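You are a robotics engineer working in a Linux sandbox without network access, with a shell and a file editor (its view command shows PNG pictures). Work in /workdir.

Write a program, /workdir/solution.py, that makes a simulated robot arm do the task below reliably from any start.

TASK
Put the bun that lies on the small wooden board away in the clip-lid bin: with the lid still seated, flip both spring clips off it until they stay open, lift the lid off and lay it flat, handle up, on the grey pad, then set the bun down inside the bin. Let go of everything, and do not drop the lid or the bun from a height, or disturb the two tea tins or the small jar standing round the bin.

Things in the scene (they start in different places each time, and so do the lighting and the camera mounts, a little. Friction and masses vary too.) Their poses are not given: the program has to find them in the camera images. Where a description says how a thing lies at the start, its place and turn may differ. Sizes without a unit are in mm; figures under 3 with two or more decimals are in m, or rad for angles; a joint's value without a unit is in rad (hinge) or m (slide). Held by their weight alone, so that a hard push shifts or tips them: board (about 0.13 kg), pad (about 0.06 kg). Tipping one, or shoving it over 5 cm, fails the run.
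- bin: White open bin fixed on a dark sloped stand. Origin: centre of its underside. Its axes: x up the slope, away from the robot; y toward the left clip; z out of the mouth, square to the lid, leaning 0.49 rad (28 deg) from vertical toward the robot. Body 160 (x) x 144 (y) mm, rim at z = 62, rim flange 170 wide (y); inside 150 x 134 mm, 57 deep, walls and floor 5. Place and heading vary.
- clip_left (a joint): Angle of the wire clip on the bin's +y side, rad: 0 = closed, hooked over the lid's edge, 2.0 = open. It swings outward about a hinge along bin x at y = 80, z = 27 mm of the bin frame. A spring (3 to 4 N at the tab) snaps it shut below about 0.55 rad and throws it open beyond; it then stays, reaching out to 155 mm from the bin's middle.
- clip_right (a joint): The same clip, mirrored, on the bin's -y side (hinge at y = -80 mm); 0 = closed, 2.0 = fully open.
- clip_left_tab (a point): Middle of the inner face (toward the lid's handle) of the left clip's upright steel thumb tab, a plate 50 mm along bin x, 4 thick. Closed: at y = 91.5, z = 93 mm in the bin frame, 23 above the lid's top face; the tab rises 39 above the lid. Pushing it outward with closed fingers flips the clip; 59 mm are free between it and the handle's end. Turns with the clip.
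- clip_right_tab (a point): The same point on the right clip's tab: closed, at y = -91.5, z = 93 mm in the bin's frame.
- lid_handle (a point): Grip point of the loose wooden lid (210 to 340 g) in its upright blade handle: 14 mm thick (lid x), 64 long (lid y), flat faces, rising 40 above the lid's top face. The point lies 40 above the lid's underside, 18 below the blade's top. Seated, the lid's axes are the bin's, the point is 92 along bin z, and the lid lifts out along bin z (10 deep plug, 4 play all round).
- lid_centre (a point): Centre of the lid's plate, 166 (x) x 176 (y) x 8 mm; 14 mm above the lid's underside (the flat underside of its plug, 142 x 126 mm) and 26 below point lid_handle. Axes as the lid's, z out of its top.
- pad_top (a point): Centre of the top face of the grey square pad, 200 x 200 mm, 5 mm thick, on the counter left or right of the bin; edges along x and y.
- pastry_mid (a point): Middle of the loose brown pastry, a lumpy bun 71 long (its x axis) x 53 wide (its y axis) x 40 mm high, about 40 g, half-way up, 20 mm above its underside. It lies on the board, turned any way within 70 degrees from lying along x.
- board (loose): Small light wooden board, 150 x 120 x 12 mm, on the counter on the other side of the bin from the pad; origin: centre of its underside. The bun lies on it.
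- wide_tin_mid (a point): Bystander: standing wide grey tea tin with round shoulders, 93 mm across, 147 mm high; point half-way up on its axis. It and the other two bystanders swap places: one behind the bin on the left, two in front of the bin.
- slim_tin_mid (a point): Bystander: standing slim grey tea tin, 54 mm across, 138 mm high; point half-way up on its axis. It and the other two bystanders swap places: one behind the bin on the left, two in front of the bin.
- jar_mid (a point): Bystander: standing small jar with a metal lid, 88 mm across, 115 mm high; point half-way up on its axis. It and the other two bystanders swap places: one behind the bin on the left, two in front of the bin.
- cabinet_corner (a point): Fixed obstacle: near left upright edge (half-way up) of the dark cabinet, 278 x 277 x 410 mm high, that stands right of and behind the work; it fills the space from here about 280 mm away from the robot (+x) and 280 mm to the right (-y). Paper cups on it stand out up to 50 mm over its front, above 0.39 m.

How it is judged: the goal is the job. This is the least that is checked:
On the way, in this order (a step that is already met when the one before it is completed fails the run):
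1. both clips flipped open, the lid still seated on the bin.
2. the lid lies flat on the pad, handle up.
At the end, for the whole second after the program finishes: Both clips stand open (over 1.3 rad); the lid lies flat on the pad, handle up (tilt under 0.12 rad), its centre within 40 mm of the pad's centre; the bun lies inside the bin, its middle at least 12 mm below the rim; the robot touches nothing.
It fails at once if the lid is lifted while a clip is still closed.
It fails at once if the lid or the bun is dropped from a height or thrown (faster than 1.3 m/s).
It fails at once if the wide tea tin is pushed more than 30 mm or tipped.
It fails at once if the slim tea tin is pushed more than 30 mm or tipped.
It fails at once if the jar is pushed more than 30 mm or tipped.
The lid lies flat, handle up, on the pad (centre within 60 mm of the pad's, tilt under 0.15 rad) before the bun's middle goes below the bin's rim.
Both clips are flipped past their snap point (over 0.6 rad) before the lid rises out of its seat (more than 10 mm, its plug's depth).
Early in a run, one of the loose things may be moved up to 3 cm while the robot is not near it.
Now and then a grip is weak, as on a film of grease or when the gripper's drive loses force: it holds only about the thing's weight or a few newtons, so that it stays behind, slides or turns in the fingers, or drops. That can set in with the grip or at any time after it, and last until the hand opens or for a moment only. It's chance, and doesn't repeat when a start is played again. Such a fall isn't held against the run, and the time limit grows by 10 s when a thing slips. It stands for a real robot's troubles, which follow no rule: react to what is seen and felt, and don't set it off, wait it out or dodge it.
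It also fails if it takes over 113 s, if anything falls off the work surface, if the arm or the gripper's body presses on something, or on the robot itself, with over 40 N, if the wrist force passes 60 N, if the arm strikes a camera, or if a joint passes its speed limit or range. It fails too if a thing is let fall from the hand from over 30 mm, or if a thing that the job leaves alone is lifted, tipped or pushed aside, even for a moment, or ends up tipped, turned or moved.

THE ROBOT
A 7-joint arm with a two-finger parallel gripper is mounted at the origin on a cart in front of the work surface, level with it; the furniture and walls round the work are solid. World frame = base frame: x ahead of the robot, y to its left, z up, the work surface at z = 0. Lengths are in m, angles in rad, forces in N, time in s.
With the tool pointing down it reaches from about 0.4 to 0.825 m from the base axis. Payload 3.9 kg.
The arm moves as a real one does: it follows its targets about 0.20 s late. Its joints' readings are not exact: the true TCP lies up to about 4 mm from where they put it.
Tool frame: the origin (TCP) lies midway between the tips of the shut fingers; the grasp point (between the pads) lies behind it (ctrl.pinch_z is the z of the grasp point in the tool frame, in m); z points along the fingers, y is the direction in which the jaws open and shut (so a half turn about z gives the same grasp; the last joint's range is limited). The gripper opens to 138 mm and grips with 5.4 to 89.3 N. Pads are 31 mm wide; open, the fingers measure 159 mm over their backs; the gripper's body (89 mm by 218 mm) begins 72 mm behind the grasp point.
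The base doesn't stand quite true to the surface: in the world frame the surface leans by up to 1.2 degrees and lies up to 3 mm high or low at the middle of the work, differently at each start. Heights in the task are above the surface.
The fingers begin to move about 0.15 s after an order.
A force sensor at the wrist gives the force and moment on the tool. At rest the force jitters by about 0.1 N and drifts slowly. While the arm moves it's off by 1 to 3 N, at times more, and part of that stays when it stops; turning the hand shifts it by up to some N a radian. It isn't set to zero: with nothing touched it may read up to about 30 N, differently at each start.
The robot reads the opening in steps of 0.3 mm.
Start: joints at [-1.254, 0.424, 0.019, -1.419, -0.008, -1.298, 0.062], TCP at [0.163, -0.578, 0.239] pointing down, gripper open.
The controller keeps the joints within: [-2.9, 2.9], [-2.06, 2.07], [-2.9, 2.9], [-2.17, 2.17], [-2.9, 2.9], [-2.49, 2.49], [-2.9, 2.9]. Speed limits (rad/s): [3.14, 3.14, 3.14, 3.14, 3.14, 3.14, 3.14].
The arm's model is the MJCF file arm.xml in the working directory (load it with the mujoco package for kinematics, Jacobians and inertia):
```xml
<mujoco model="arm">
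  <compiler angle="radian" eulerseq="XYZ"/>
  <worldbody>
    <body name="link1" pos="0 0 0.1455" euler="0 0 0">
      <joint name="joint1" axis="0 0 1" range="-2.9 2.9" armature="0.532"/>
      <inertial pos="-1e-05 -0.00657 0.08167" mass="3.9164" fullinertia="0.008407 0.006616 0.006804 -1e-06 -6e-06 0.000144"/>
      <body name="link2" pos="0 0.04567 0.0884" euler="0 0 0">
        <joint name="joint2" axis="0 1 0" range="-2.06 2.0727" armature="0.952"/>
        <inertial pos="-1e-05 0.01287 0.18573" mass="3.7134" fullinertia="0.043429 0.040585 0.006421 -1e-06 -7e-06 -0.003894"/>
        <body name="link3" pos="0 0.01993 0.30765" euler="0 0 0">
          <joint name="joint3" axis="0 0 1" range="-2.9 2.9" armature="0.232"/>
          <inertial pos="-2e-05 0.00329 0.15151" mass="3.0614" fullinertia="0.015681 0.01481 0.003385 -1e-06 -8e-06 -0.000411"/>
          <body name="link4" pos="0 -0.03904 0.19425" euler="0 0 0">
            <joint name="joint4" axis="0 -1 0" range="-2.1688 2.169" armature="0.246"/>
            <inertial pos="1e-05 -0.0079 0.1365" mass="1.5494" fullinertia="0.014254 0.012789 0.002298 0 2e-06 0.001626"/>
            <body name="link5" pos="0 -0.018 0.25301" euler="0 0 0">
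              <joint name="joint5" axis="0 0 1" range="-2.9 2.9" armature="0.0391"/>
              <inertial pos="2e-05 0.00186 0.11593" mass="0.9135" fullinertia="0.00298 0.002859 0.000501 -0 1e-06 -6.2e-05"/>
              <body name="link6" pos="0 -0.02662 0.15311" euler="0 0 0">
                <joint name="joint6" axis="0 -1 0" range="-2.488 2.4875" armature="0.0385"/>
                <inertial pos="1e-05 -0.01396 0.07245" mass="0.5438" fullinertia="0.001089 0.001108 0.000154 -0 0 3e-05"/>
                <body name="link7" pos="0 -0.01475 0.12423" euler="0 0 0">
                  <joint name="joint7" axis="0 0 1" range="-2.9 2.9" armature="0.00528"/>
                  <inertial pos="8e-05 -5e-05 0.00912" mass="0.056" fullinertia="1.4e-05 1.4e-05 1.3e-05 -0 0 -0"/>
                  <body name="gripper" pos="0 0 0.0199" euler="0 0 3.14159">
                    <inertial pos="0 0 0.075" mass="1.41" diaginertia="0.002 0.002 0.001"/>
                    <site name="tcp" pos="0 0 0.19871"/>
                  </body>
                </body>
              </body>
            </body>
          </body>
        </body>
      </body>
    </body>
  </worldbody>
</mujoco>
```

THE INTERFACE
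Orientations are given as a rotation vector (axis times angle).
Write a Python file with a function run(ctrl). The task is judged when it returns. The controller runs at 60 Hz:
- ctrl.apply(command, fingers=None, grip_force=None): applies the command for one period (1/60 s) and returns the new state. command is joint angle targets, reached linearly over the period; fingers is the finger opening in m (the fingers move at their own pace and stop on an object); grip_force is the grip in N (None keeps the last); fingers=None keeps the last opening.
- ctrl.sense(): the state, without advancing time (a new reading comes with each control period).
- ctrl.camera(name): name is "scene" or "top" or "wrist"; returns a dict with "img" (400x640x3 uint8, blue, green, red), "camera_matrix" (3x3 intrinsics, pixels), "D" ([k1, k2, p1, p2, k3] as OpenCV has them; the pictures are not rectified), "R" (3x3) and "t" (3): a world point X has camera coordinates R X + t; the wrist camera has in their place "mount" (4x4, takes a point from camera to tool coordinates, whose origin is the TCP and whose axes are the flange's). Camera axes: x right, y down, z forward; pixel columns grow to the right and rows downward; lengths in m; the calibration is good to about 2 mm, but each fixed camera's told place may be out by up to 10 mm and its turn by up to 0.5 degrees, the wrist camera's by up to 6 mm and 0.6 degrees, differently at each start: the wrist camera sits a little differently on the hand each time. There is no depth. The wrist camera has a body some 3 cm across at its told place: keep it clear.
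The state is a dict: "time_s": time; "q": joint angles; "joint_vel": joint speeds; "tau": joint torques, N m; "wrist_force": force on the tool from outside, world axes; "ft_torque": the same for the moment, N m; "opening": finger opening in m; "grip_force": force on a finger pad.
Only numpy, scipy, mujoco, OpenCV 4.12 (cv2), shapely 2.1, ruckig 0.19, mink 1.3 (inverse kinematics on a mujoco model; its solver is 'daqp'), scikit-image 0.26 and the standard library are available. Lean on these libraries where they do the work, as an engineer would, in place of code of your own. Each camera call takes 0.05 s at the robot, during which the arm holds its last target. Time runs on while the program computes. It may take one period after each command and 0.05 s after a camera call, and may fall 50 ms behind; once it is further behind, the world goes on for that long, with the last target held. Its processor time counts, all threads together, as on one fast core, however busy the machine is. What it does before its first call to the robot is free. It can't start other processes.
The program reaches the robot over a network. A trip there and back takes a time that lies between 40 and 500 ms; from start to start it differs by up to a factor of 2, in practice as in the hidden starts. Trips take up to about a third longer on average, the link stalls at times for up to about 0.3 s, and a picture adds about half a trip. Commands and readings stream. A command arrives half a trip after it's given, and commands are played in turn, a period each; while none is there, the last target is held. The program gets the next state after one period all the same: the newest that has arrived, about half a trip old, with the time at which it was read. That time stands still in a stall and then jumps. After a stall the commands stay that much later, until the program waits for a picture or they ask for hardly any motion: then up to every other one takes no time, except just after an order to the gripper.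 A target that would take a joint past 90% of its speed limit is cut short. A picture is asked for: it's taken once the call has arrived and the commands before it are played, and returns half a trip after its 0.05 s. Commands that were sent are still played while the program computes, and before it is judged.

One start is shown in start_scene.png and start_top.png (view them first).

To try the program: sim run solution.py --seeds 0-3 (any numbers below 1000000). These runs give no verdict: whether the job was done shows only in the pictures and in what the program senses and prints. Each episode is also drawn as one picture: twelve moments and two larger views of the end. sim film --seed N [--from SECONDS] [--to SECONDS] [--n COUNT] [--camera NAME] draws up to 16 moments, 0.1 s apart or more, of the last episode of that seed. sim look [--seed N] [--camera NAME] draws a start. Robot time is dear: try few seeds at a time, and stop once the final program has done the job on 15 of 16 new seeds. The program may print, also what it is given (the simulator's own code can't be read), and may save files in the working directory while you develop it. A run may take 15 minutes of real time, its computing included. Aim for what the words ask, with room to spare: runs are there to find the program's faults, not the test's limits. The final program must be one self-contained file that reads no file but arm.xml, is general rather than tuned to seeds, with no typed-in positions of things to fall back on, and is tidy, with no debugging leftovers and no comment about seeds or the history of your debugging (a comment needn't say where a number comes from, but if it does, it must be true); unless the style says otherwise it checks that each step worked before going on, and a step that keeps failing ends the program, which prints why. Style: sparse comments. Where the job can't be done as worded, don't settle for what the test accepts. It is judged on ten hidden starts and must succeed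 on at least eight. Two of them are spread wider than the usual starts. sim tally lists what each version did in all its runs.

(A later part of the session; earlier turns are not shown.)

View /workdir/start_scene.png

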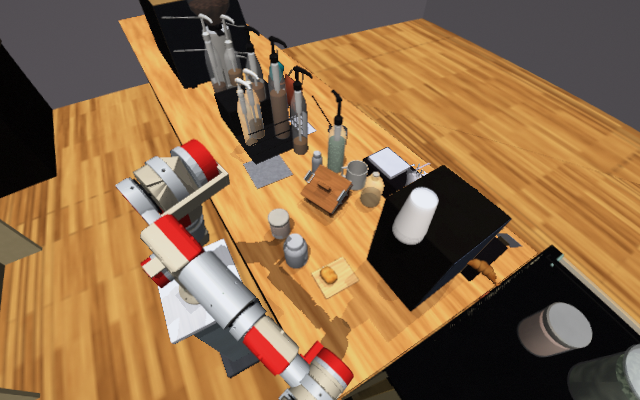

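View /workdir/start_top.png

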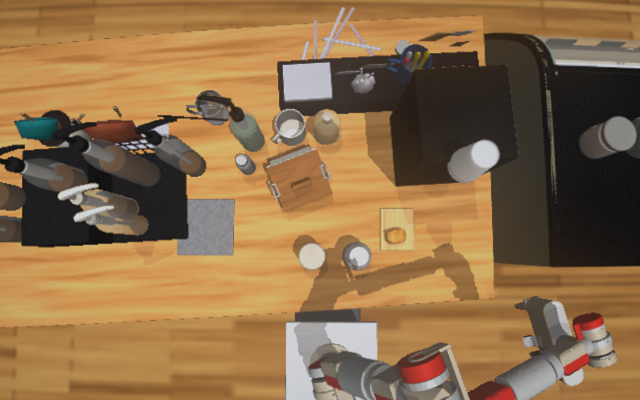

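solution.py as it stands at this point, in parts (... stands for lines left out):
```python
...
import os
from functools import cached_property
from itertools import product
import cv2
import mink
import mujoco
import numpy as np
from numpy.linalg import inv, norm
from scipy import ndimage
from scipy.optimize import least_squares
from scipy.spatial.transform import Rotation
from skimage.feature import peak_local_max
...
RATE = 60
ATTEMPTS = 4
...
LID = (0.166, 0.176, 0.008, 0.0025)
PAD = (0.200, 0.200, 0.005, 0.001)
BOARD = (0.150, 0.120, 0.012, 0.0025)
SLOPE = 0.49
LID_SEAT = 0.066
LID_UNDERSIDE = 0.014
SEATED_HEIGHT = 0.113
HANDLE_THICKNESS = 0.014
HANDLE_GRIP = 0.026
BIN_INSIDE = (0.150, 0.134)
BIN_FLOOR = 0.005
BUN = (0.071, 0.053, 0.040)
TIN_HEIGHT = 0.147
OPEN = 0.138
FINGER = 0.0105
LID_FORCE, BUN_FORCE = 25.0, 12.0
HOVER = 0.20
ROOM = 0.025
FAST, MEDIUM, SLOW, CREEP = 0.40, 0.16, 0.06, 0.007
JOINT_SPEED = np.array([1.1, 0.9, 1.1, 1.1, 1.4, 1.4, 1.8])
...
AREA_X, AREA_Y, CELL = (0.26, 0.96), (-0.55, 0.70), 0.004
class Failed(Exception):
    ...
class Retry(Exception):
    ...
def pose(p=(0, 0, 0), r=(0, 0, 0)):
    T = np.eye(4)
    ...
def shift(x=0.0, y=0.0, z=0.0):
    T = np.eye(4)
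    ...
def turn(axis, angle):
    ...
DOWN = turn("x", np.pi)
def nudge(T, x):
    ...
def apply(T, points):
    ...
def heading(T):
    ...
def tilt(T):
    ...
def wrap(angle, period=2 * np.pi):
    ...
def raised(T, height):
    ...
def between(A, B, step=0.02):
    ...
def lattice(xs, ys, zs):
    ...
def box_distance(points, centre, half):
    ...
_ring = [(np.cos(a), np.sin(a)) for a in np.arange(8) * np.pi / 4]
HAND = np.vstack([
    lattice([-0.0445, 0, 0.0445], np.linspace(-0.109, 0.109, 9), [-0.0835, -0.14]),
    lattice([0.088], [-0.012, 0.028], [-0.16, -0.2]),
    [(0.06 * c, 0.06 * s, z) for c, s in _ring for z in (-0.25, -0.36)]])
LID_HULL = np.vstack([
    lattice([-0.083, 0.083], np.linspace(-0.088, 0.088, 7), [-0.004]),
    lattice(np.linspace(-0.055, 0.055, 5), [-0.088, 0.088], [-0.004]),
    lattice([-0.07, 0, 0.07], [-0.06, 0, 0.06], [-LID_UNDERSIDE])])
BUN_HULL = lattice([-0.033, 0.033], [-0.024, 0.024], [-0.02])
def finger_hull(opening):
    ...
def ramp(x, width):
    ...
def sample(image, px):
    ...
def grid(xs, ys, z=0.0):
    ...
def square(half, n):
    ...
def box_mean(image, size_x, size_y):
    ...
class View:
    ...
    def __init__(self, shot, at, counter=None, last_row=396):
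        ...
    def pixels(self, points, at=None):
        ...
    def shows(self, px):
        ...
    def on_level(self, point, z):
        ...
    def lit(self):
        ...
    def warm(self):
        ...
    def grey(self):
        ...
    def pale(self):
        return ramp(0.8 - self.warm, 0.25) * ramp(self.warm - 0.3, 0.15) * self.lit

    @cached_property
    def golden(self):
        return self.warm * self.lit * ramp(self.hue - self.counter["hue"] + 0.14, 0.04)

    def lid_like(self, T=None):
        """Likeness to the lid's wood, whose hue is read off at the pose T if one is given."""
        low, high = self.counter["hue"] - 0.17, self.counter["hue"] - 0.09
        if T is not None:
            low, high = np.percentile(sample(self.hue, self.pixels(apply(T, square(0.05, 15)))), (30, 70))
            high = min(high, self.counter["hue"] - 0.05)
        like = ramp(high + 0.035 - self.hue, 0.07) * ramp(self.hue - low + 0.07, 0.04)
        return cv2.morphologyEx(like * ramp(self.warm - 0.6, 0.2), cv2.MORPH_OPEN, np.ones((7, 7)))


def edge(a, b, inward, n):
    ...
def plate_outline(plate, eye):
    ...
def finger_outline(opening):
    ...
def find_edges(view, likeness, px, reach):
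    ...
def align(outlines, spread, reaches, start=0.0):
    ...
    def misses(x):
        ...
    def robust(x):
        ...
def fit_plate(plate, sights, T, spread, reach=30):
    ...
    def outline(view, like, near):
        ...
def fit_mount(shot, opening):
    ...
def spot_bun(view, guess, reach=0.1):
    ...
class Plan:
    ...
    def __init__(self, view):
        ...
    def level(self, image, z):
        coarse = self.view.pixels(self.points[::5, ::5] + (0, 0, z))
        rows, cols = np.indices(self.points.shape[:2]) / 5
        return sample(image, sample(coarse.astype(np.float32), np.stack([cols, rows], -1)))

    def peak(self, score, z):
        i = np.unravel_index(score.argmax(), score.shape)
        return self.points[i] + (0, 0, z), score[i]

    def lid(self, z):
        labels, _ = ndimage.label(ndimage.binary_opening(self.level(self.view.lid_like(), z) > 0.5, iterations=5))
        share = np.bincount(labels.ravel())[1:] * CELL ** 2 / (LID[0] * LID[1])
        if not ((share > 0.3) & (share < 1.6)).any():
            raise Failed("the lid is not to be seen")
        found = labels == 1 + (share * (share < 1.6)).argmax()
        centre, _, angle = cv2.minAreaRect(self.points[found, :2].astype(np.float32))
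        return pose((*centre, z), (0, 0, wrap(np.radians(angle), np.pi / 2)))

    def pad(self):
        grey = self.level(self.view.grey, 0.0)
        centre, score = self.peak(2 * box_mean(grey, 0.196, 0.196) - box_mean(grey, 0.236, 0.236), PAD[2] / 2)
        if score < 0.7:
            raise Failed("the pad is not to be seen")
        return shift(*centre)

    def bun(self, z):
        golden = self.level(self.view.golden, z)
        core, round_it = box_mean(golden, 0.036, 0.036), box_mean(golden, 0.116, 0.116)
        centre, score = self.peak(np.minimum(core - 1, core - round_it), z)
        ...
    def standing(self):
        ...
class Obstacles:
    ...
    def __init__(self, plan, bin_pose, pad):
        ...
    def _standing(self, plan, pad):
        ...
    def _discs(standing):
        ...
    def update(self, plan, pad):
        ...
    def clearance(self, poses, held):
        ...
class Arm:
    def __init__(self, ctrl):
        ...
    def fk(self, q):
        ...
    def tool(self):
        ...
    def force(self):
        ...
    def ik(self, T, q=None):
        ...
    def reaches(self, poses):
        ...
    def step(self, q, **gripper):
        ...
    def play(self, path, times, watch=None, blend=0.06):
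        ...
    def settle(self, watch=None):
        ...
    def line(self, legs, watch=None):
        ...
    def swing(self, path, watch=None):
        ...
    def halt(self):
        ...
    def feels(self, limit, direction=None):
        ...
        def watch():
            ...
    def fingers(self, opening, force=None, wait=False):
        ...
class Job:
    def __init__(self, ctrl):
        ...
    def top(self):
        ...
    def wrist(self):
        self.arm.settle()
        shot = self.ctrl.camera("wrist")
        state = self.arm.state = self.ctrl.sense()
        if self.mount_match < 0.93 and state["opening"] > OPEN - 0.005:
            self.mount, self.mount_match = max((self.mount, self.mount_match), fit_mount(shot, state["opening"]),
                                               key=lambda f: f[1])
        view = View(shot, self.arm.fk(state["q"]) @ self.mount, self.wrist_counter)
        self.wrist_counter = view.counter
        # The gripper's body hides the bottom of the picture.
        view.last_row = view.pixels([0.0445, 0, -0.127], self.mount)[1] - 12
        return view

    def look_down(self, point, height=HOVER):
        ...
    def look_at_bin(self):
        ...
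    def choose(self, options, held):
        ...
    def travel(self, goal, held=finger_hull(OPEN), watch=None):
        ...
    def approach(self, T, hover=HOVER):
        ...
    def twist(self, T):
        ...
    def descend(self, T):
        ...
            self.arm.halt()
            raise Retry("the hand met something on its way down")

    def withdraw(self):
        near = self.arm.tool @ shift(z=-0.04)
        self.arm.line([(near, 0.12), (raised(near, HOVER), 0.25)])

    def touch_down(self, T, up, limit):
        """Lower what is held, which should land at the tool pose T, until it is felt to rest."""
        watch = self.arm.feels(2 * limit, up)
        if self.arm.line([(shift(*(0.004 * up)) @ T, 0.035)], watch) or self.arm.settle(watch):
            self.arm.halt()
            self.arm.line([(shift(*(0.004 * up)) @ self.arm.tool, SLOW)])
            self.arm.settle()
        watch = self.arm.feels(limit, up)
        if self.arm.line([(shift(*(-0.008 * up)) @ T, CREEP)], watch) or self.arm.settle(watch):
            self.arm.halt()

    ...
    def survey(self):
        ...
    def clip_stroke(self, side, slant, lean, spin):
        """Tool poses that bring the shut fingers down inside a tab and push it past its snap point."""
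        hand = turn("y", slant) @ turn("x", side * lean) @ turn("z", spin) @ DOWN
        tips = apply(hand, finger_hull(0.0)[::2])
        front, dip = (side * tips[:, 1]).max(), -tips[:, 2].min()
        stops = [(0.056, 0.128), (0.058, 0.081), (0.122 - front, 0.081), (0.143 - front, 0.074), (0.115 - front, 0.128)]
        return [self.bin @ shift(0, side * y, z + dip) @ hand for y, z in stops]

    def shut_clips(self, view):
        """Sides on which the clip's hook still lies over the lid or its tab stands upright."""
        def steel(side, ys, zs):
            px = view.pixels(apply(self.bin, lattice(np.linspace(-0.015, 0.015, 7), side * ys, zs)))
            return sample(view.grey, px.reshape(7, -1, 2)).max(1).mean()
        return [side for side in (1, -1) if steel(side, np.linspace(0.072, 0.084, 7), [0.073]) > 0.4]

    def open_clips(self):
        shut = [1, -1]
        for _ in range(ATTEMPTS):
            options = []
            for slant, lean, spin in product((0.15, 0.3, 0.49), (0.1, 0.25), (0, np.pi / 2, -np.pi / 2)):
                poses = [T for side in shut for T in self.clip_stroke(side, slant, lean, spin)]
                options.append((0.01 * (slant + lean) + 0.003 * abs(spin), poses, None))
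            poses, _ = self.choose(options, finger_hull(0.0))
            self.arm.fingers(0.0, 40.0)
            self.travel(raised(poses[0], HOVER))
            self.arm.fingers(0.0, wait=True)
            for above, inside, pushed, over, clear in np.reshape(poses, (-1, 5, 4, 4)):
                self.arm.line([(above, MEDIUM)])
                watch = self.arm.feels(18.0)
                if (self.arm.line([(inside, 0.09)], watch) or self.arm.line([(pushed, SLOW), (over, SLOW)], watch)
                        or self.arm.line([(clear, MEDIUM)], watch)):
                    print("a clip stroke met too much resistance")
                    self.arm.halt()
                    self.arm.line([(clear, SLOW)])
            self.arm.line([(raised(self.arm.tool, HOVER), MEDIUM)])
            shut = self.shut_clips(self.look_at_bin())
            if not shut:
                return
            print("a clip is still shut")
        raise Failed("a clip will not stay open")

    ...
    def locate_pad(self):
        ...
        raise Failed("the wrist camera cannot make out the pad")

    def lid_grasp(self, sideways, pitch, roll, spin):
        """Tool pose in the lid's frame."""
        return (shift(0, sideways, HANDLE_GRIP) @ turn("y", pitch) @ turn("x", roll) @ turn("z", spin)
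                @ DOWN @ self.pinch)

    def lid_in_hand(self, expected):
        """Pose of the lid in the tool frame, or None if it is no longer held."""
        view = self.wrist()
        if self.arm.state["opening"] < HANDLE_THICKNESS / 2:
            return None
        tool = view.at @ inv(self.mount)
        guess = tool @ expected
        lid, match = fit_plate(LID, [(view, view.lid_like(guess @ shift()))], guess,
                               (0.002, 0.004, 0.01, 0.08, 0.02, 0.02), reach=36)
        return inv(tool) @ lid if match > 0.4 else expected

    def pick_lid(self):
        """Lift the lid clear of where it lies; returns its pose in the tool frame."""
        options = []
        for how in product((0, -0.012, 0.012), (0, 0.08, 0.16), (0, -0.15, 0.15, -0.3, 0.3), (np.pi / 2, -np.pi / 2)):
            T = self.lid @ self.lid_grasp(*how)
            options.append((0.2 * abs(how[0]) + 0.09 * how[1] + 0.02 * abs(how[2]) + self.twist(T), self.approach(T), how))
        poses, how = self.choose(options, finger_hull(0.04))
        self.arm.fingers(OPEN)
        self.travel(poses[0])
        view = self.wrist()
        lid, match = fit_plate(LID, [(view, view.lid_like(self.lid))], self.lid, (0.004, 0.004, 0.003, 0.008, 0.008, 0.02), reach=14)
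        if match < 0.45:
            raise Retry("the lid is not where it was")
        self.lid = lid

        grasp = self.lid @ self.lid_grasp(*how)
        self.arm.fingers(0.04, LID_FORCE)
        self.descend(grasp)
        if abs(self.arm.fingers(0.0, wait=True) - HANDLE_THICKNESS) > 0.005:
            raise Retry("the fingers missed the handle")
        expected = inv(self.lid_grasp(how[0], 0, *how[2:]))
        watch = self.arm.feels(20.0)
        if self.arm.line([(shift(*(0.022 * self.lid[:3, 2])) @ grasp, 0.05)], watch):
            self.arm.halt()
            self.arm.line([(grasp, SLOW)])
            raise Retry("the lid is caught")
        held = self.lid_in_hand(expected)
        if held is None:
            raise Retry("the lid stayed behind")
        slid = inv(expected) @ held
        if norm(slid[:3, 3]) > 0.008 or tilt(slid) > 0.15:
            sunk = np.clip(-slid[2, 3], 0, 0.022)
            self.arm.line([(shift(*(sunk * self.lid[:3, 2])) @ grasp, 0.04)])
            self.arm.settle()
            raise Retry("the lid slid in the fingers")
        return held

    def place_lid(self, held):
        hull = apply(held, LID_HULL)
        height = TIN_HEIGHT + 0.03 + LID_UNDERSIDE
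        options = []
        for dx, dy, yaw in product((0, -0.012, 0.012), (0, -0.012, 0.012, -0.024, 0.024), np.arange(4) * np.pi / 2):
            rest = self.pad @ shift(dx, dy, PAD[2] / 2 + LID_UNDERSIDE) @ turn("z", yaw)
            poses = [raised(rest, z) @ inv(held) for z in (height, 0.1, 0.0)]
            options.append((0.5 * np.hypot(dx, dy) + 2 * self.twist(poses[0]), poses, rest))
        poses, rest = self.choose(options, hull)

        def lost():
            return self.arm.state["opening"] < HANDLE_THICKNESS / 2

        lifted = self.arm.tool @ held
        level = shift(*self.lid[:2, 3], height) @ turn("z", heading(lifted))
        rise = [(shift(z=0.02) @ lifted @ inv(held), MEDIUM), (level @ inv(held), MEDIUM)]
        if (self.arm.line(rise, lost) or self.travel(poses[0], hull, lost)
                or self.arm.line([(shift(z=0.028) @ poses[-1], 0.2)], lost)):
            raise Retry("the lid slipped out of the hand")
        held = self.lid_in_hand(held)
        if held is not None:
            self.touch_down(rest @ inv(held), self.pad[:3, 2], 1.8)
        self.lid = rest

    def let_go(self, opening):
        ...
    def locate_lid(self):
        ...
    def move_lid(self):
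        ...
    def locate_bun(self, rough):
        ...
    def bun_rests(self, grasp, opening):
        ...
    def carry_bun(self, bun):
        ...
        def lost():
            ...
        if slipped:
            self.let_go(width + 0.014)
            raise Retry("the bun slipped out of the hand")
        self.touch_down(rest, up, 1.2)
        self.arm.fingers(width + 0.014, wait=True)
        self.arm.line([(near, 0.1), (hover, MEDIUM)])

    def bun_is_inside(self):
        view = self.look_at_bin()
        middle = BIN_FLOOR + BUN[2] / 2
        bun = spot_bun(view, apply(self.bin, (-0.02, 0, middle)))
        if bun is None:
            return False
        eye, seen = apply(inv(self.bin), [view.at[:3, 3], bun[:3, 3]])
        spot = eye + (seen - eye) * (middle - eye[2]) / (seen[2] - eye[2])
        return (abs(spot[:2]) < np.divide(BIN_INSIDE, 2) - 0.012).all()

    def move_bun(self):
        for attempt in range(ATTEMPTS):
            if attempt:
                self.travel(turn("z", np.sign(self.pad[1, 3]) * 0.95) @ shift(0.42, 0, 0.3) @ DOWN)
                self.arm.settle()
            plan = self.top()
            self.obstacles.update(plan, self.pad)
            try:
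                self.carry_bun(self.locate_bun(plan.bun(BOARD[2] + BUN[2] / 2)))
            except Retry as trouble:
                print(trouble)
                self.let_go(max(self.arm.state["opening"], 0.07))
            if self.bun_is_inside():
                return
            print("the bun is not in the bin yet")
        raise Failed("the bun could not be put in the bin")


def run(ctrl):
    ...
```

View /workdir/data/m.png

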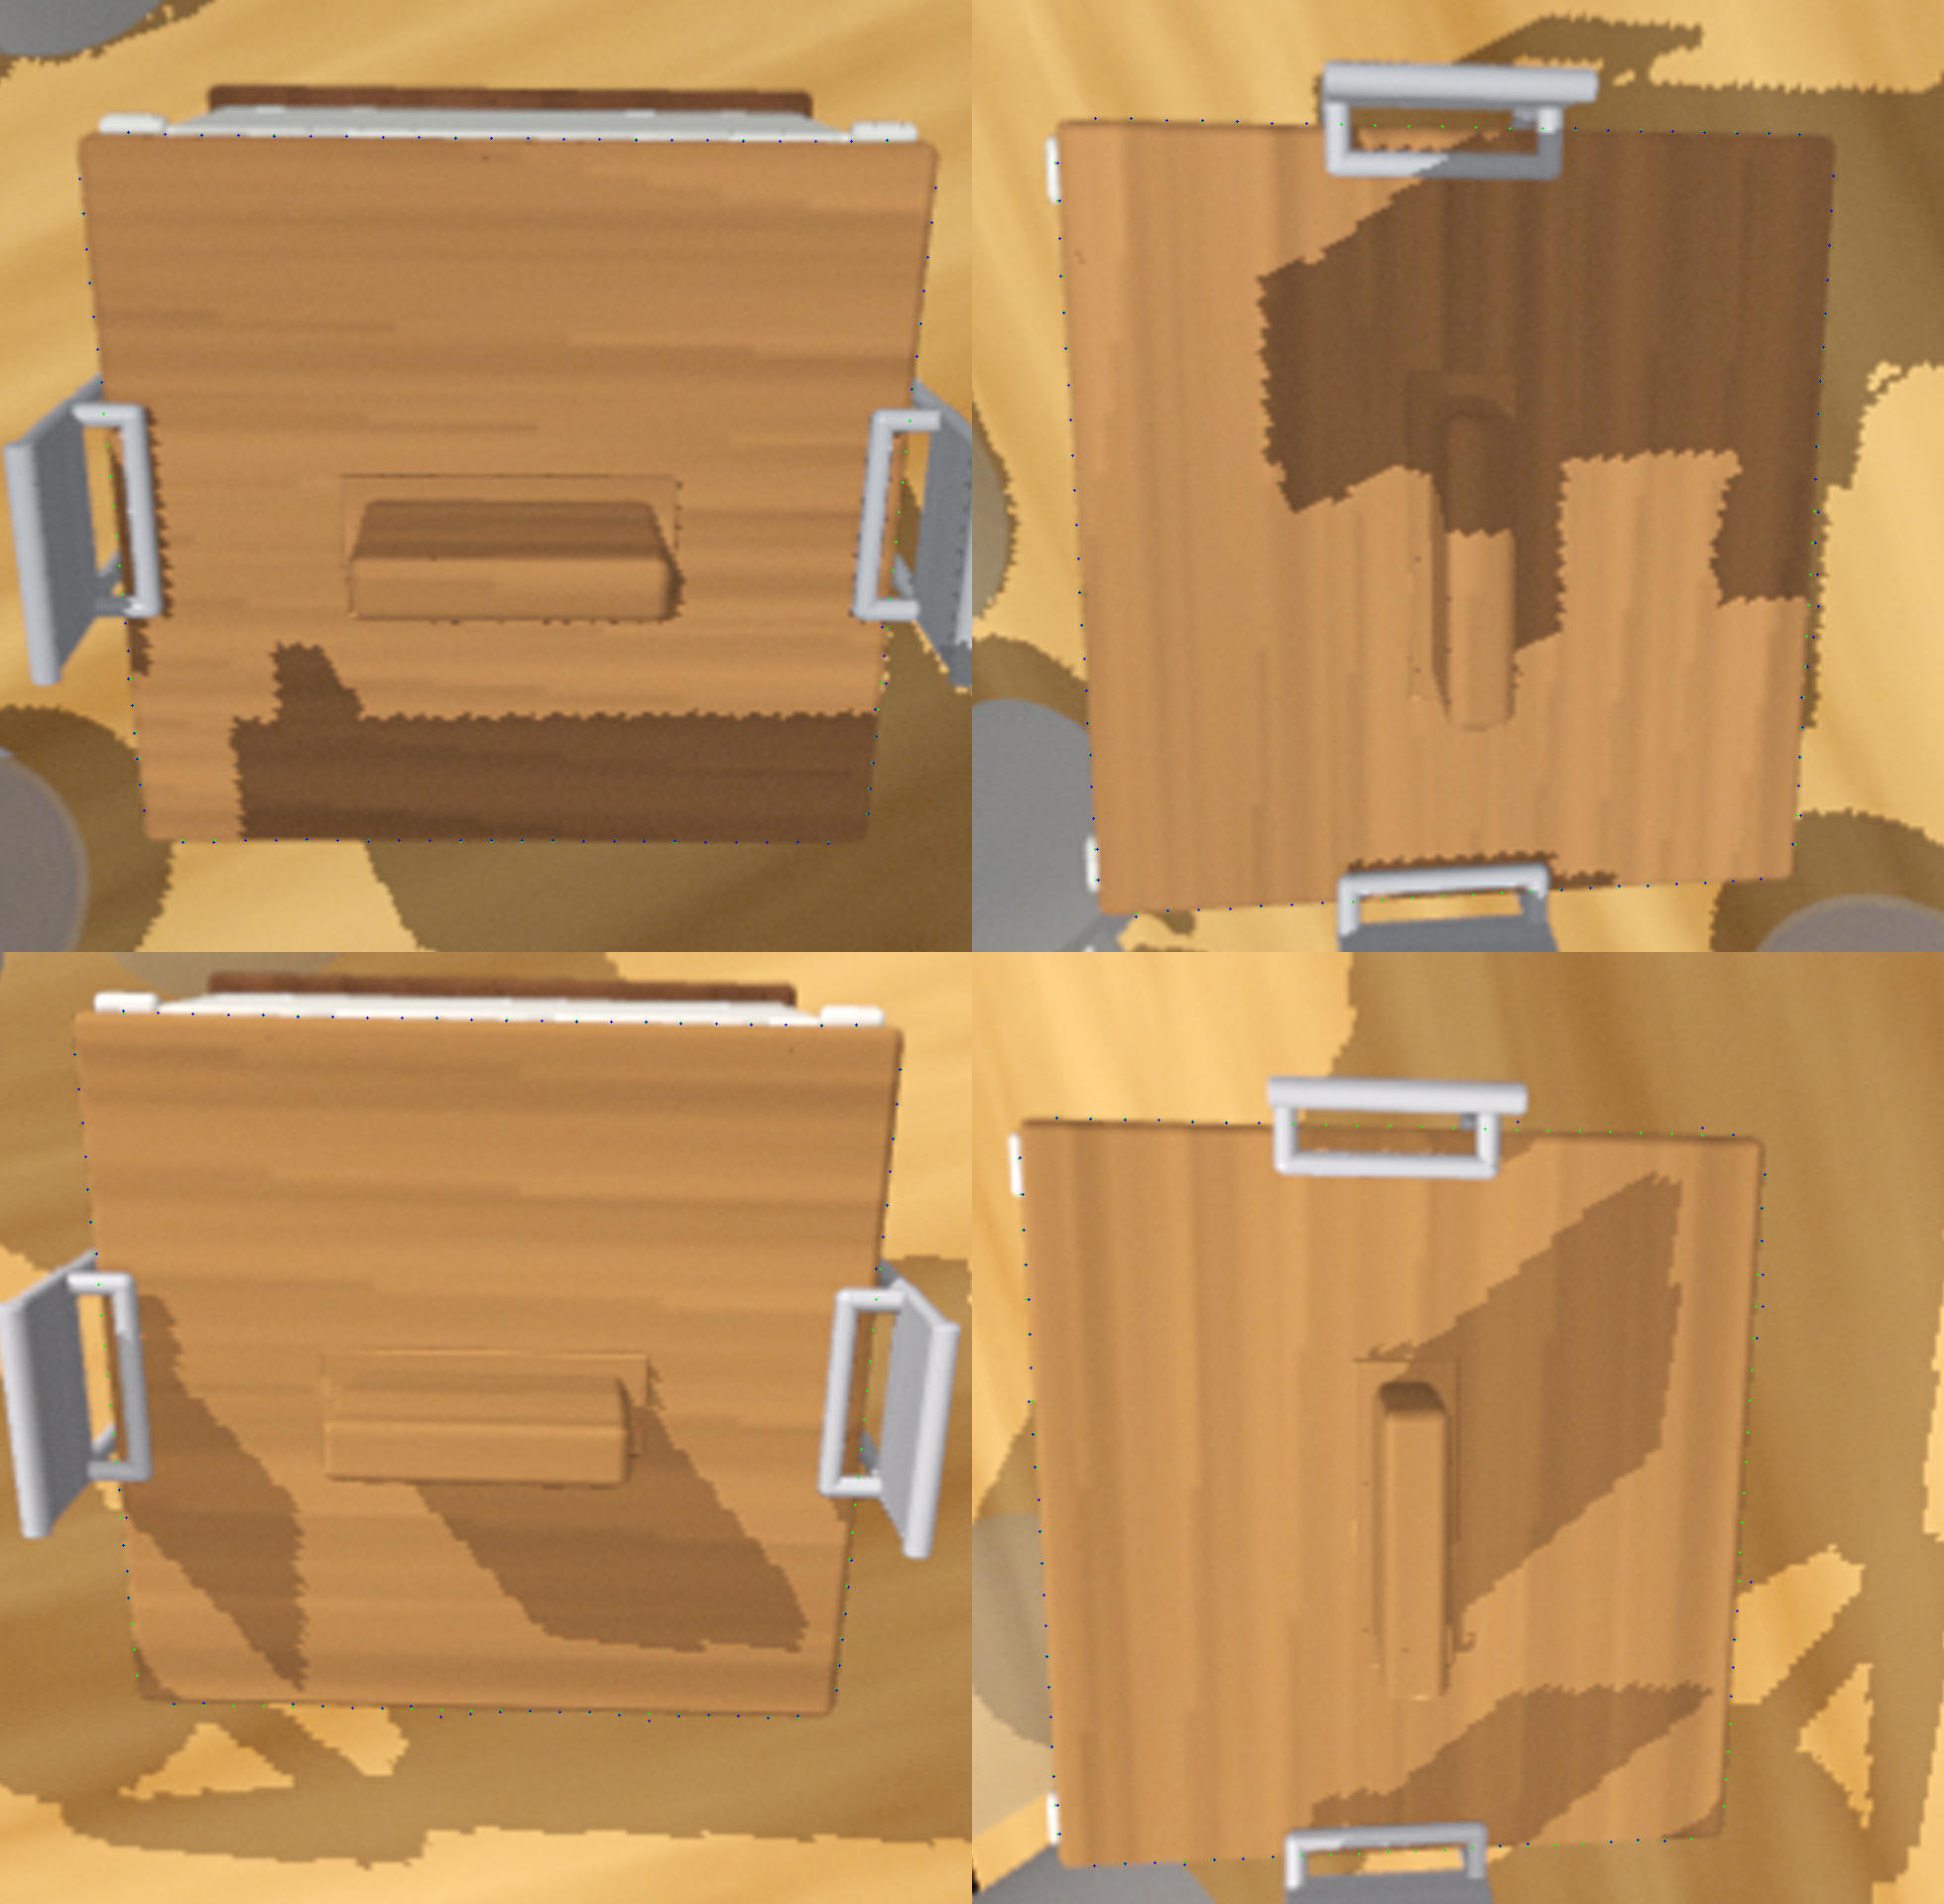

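```bash
cd /workdir; python - <<'E'
import re
s=open('solution.py').read()
a=s.index("    def lid_like(self"); b=s.index("def edge(")
s=s[:a]+'''    def lid_like(self, T):
        """Likeness to the lid's wood, whose hue is read off at the pose T."""
        low, high = np.percentile(sample(self.hue, self.pixels(apply(T, square(0.05, 15)))), (30, 70))
        high = min(high, self.counter["hue"] - 0.05)
        like = ramp(high + 0.035 - self.hue, 0.07) * ramp(self.hue - low + 0.07, 0.04)
        return cv2.morphologyEx(like * ramp(self.warm - 0.6, 0.2), cv2.MORPH_OPEN, np.ones((7, 7)))


'''+s[b:]
a=s.index("    def lid(self, z):"); b=s.index("    def pad(self):")
s=s[:a]+'''    def lid(self, z):
        """Rough pose of the lid, which is redder than the counter; its heading may be a quarter turn out."""
        wood = self.level(ramp(self.view.warm - 0.65, 0.2) * self.view.lit, z)
        redness = cv2.medianBlur(self.level(self.view.counter["hue"] - self.view.hue, z), 3)
        core = box_mean(np.clip(redness, 0, 0.12) * wood, 0.108, 0.108)
        peak = np.unravel_index(core.argmax(), core.shape)
        mask = (wood > 0.5) & (abs(redness - 1.15 * core[peak]) < 0.5 * core[peak])
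        labels, _ = ndimage.label(ndimage.binary_opening(ndimage.binary_fill_holes(mask), np.ones((3, 3)), 4))
        found = labels == labels[peak]
        if core[peak] < 0.04 or not labels[peak] or not 0.3 < found.sum() * CELL ** 2 / (LID[0] * LID[1]) < 1.6:
            raise Failed("the lid is not to be seen")
        centre, _, angle = cv2.minAreaRect(self.points[found, :2].astype(np.float32))
        return pose((*centre, z), (0, 0, wrap(np.radians(angle), np.pi / 2)))

'''+s[b:]
open('solution.py','w').write(s)
E
python dev/t1.py | tail -12
python - <<'E'
import pickle,glob,numpy as np,sys
sys.path.insert(0,'/workdir')
from solution import *
obs=[]
for f,row in zip(sorted(glob.glob('/workdir/data/col_*')),(315,311,284,310)):
    v,l=pickle.load(open(f,'rb')); c=v[0][2]; print(np.round(c['R'],3).tolist(),np.round(c['t'],3),np.diag(c['camera_matrix']))
    m,_=fit_mount(v[2][2],.1375); obs.append((View(v[2][2],m),row))
r=least_squares(lambda x:[V.pixels([x[0],-.006,x[1]])[1]-row for V,row in obs],[.04,-.13]);print(r.x,r.fun)
E
for s in $(seq 14 49); do sim look --seed $s --camera top >/dev/null; done; ls pics | wc -l
```

View /workdir/data/m.png

```text
bun [ 0.411 -0.387  0.03 ] -0.17638090820645685
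top [0.585 0.102 0.113] [ 0.456 -0.254  0.003] [0.432 0.41  0.03 ] [array([ 0.445, -0.058,  0.046]), array([0.401, 0.082, 0.046]), array([0.7  , 0.282, 0.027])] 0.08631157875061035
v0 [-2.213 -1.25   6.486] 1.0 0.15848731994628906
v3 [ 0.371 -0.608  5.104] 0.8095238095238095 0.3142125606536865
start [-2.094 -1.376  6.539] 1.0 0.02706766128540039
   v3 [583.873 104.765 110.98 ] -0.107 0.486 0.84 0.047 271.68638576413105
   v0 [583.423 104.927 111.055] -0.105 0.479 0.84 0.042 271.68638576413105
   v1 [583.123 104.47  112.915] -0.107 0.49 0.8 0.041 271.68638576413105
   v2 [583.77  104.087 111.649] -0.108 0.489 0.88 0.058 271.68638576413105
   v4 [584.767 104.824 111.408] -0.109 0.49 0.73 0.046 271.68638576413105
pad [ 478.464 -251.198    2.597] 1.0
bun [0.431 0.425 0.03 ] 1.3758674619771945
[[-0.0, -1.0, -0.01], [-0.995, 0.001, -0.1], [0.1, 0.01, -0.995]] [0.038 0.567 1.414] [414.56061223 414.56061223   1.        ]
[[0.011, -1.0, 0.007], [-0.992, -0.012, -0.124], [0.124, -0.006, -0.992]] [0.021 0.562 1.39 ] [414.56061223 414.56061223   1.        ]
[[-0.035, -0.999, 0.009], [-0.995, 0.034, -0.091], [0.09, -0.012, -0.996]] [0.036 0.566 1.407] [414.56061223 414.56061223   1.        ]
[[0.025, -1.0, -0.004], [-0.996, -0.025, -0.081], [0.081, 0.006, -0.997]] [-0.     0.544  1.448] [414.56061223 414.56061223   1.        ]
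[ 0.02561009 -0.10154401] [ 0.24130229 -0.17093913  0.04764894 -0.11868638]
54
```

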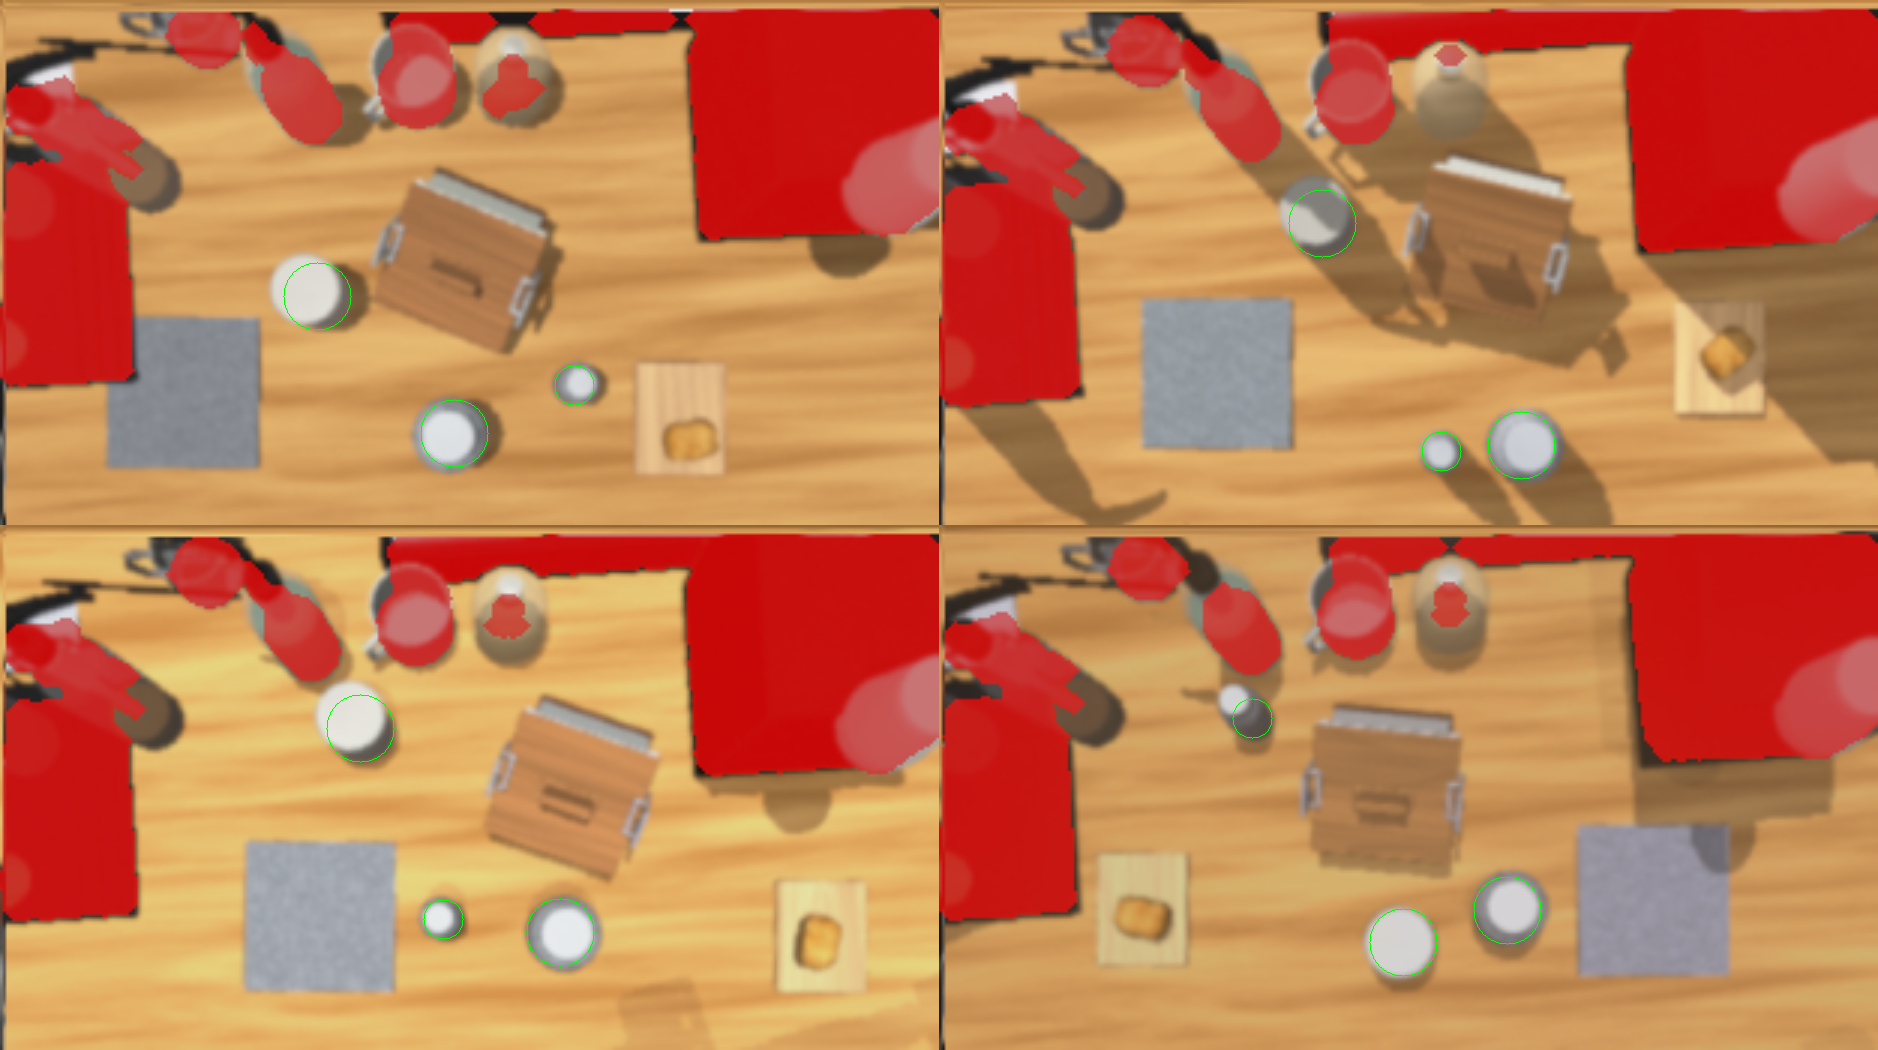

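```bash
cd /workdir; python - <<'E'
s=open('solution.py').read()
s=s.replace("view.pixels([0.0445, 0, -0.127], self.mount)[1] - 12","view.pixels([0.0256, 0, -0.1015], self.mount)[1] - 12")
s=s.replace("coarse = self.view.pixels(self.points[::5, ::5] + (0, 0, z))","coarse = self.view.pixels(grid(*[np.arange(a, b + 0.03, 5 * CELL) for a, b in (AREA_X, AREA_Y)], z))")
s=s.replace("view.lid_like(guess @ shift())","view.lid_like(guess)")
open('solution.py','w').write(s)
E
cat > dev/tail.py <<'E'


# ======== dev logging
import pickle, time, sys, traceback
np.set_printoptions(precision=3,suppress=True,linewidth=170)
class Spy:
    def __init__(s,c): s.c=c; s.pinch_z=c.pinch_z; s.log=[]; s.shots=[]; s.t=0; s.ev=[]
    def sense(s): r=s.c.sense(); s.t=r['time_s']; return r
    def apply(s,q,**k):
        r=s.c.apply(q,**k); s.t=r['time_s']; s.log.append((np.array(q),k,r)); return r
    def camera(s,n):
        r=s.c.camera(n); s.shots.append((n,r,s.sense())); return r
SPY=None
def say(*a):
    print('%.1f'%SPY.t,*a)
def trace(owner,name,show=lambda r,a:''):
    f=owner[name] if isinstance(owner,dict) else getattr(owner,name)
    def g(*a,**k):
        SPY.ev.append((SPY.t,name)); r=f(*a,**k); say(name,show(r,a)); return r
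    if isinstance(owner,dict): owner[name]=g
    else: setattr(owner,name,g)
P=lambda T:'None' if T is None else '%s %s'%(np.round(T[:3,3]*1e3,1),cv2.Rodrigues(T[:3,:3])[0].ravel())
trace(globals(),'fit_plate',lambda r,a:'%s %s m=%.2f'%(a[0][0],P(r[0]),r[1]))
trace(globals(),'spot_bun',lambda r,a:P(r))
trace(globals(),'fit_mount',lambda r,a:'%.2f'%r[1])
trace(Job,'choose',lambda r,a:'gap %.3f n=%d %s'%(a[0].obstacles.clearance(r[0],a[2] if a[2] is not None else finger_hull(.08)),len(a[1]),np.array(r[1]) if isinstance(r[1],tuple) and len(r[1])==4 else ''))
trace(Job,'lid_in_hand',lambda r,a:'None' if r is None else P(inv(a[1])@r))
trace(Job,'shut_clips',lambda r,a:r)
trace(Job,'touch_down',lambda r,a:'off %.1f'%((a[0].arm.tool[:3,3]-a[1][:3,3])@a[2]*1e3))
trace(Job,'bun_is_inside',lambda r,a:r)
_run=run
def run(ctrl):
    global SPY
    SPY=Spy(ctrl)
    try: _run(SPY)
    except Exception: traceback.print_exc(file=sys.stdout)
    key='%04d'%(abs(SPY.log[0][2]['wrist_force'][0])*100%1e4) if SPY.log else 'x'
    name='/workdir/data/run_%d_%s.pkl'%(time.time()%1e6,key); print(name)
    pickle.dump((SPY.log,SPY.shots,SPY.ev),open(name,'wb'))
E
cat > dev/go.sh <<'E'
cd /workdir; cat solution.py dev/tail.py > dev/spy.py; sim run dev/spy.py --seeds $1
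E
cat > dev/show.py <<'E'
import sys,pickle,cv2,numpy as np
log,shots,ev=pickle.load(open(sys.argv[1],'rb'))
im=[]
for n,c,s in shots[2:]:
    a=c['img'].copy(); cv2.putText(a,'%.1f'%s['time_s'],(5,390),0,.8,(0,255,0),2); im.append(cv2.resize(a,(480,300)))
while len(im)%4: im.append(im[0]*0)
t=np.array([s['time_s'] for q,k,s in log]); F=np.array([s['wrist_force'] for q,k,s in log]); F-=F[:10].mean(0)
g=np.array([s['grip_force'] for q,k,s in log]); o=np.array([s['opening'] for q,k,s in log])
W=1920; pl=np.full((500,W,3),255,'u1'); X=t/t[-1]*(W-1)
for v in range(-20,31,5): cv2.line(pl,(0,300-v*10),(W,300-v*10),(225,)*3)
for v in range(0,int(t[-1]),5): cv2.line(pl,(int(v/t[-1]*W),0),(int(v/t[-1]*W),500),(225,)*3); cv2.putText(pl,str(v),(int(v/t[-1]*W),495),0,.5,(0,0,0))
for y,c in ((F[:,0],(0,0,255)),(F[:,1],(0,160,0)),(F[:,2],(255,0,0)),(g/2,(200,0,200)),(o*200,(0,0,0))): cv2.polylines(pl,[np.c_[X,300-y*10].astype('i4')],False,c)
cv2.imwrite('/workdir/data/m.png',np.vstack([np.hstack(im[i:i+4]) for i in range(0,len(im),4)]+[pl]))
E
time sh dev/go.sh 4
```

```text
seed 4: ran (59.75 s, 0.24 s of it while the program computed)
  peaks (forces smoothed over 0.04 s; joint_speed as a share of its limit): {'wrist_N': 11.11, 'joint_speed': 0.57}
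  printed:
    0.6 fit_mount 1.00
    0.7 choose gap 0.099 n=6 
    4.0 fit_plate 0.166 [595.  -52.3 111.5] [-0.083 -0.479 -0.331] m=0.84
    4.0 choose gap 0.054 n=18 
    14.2 choose gap 0.097 n=6 
    16.0 shut_clips []
    16.0 choose gap 0.081 n=9 
    18.4 fit_plate 0.2 [458.4 263.7   3.4] [-0.001  0.008 -0.003] m=1.00
    18.8 choose gap 0.027 n=90 [ 0.     0.16  -0.15  -1.571]
    21.6 fit_plate 0.166 [596.1 -53.1 111.5] [-0.079 -0.48  -0.328] m=0.96
    26.1 fit_plate 0.166 [581.8 -48.3 127.7] [-0.058 -0.311 -0.335] m=0.88
    26.1 lid_in_hand [ 0.3  0.7 -0.6] [-0.007  0.006 -0.002]
    26.1 choose gap 0.041 n=60 
    30.6 fit_plate 0.166 [458.8 263.9  47.4] [-0.001  0.002 -0.001] m=1.00
    30.6 lid_in_hand [ 0.1  0.1 -0.5] [-0.    -0.006  0.001]
    33.4 touch_down off 0.7
    35.3 choose gap 0.072 n=9 
    37.9 fit_plate 0.166 [457.4 263.9  19.6] [ 0.     0.012 -0.002] m=1.00
    38.3 choose gap 0.078 n=9 
    42.3 spot_bun [ 413.2 -383.9   32. ] [ 0.     0.    -0.165]
    42.3 fit_plate 0.15 [ 421.4 -395.2    4.4] [-0.     0.007  0.002] m=0.94
    42.3 choose gap 0.088 n=60 
    47.6 choose gap 0.034 n=72 
    54.3 touch_down off -6.2
    56.5 choose gap 0.097 n=6 
    58.2 spot_bun [581.3 -47.3  65.9] [ 0.     0.    -0.262]
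    58.2 bun_is_inside True
    Done: the clips are open, the lid is on the pad and the bun is in the bin.
    /workdir/data/run_215761_1071.pkl
seed 4 drawn, picture: /workdir/pics/film_6_4.png
1 run

real	1m33.696s
user	0m0.046s
sys	0m0.004s
```

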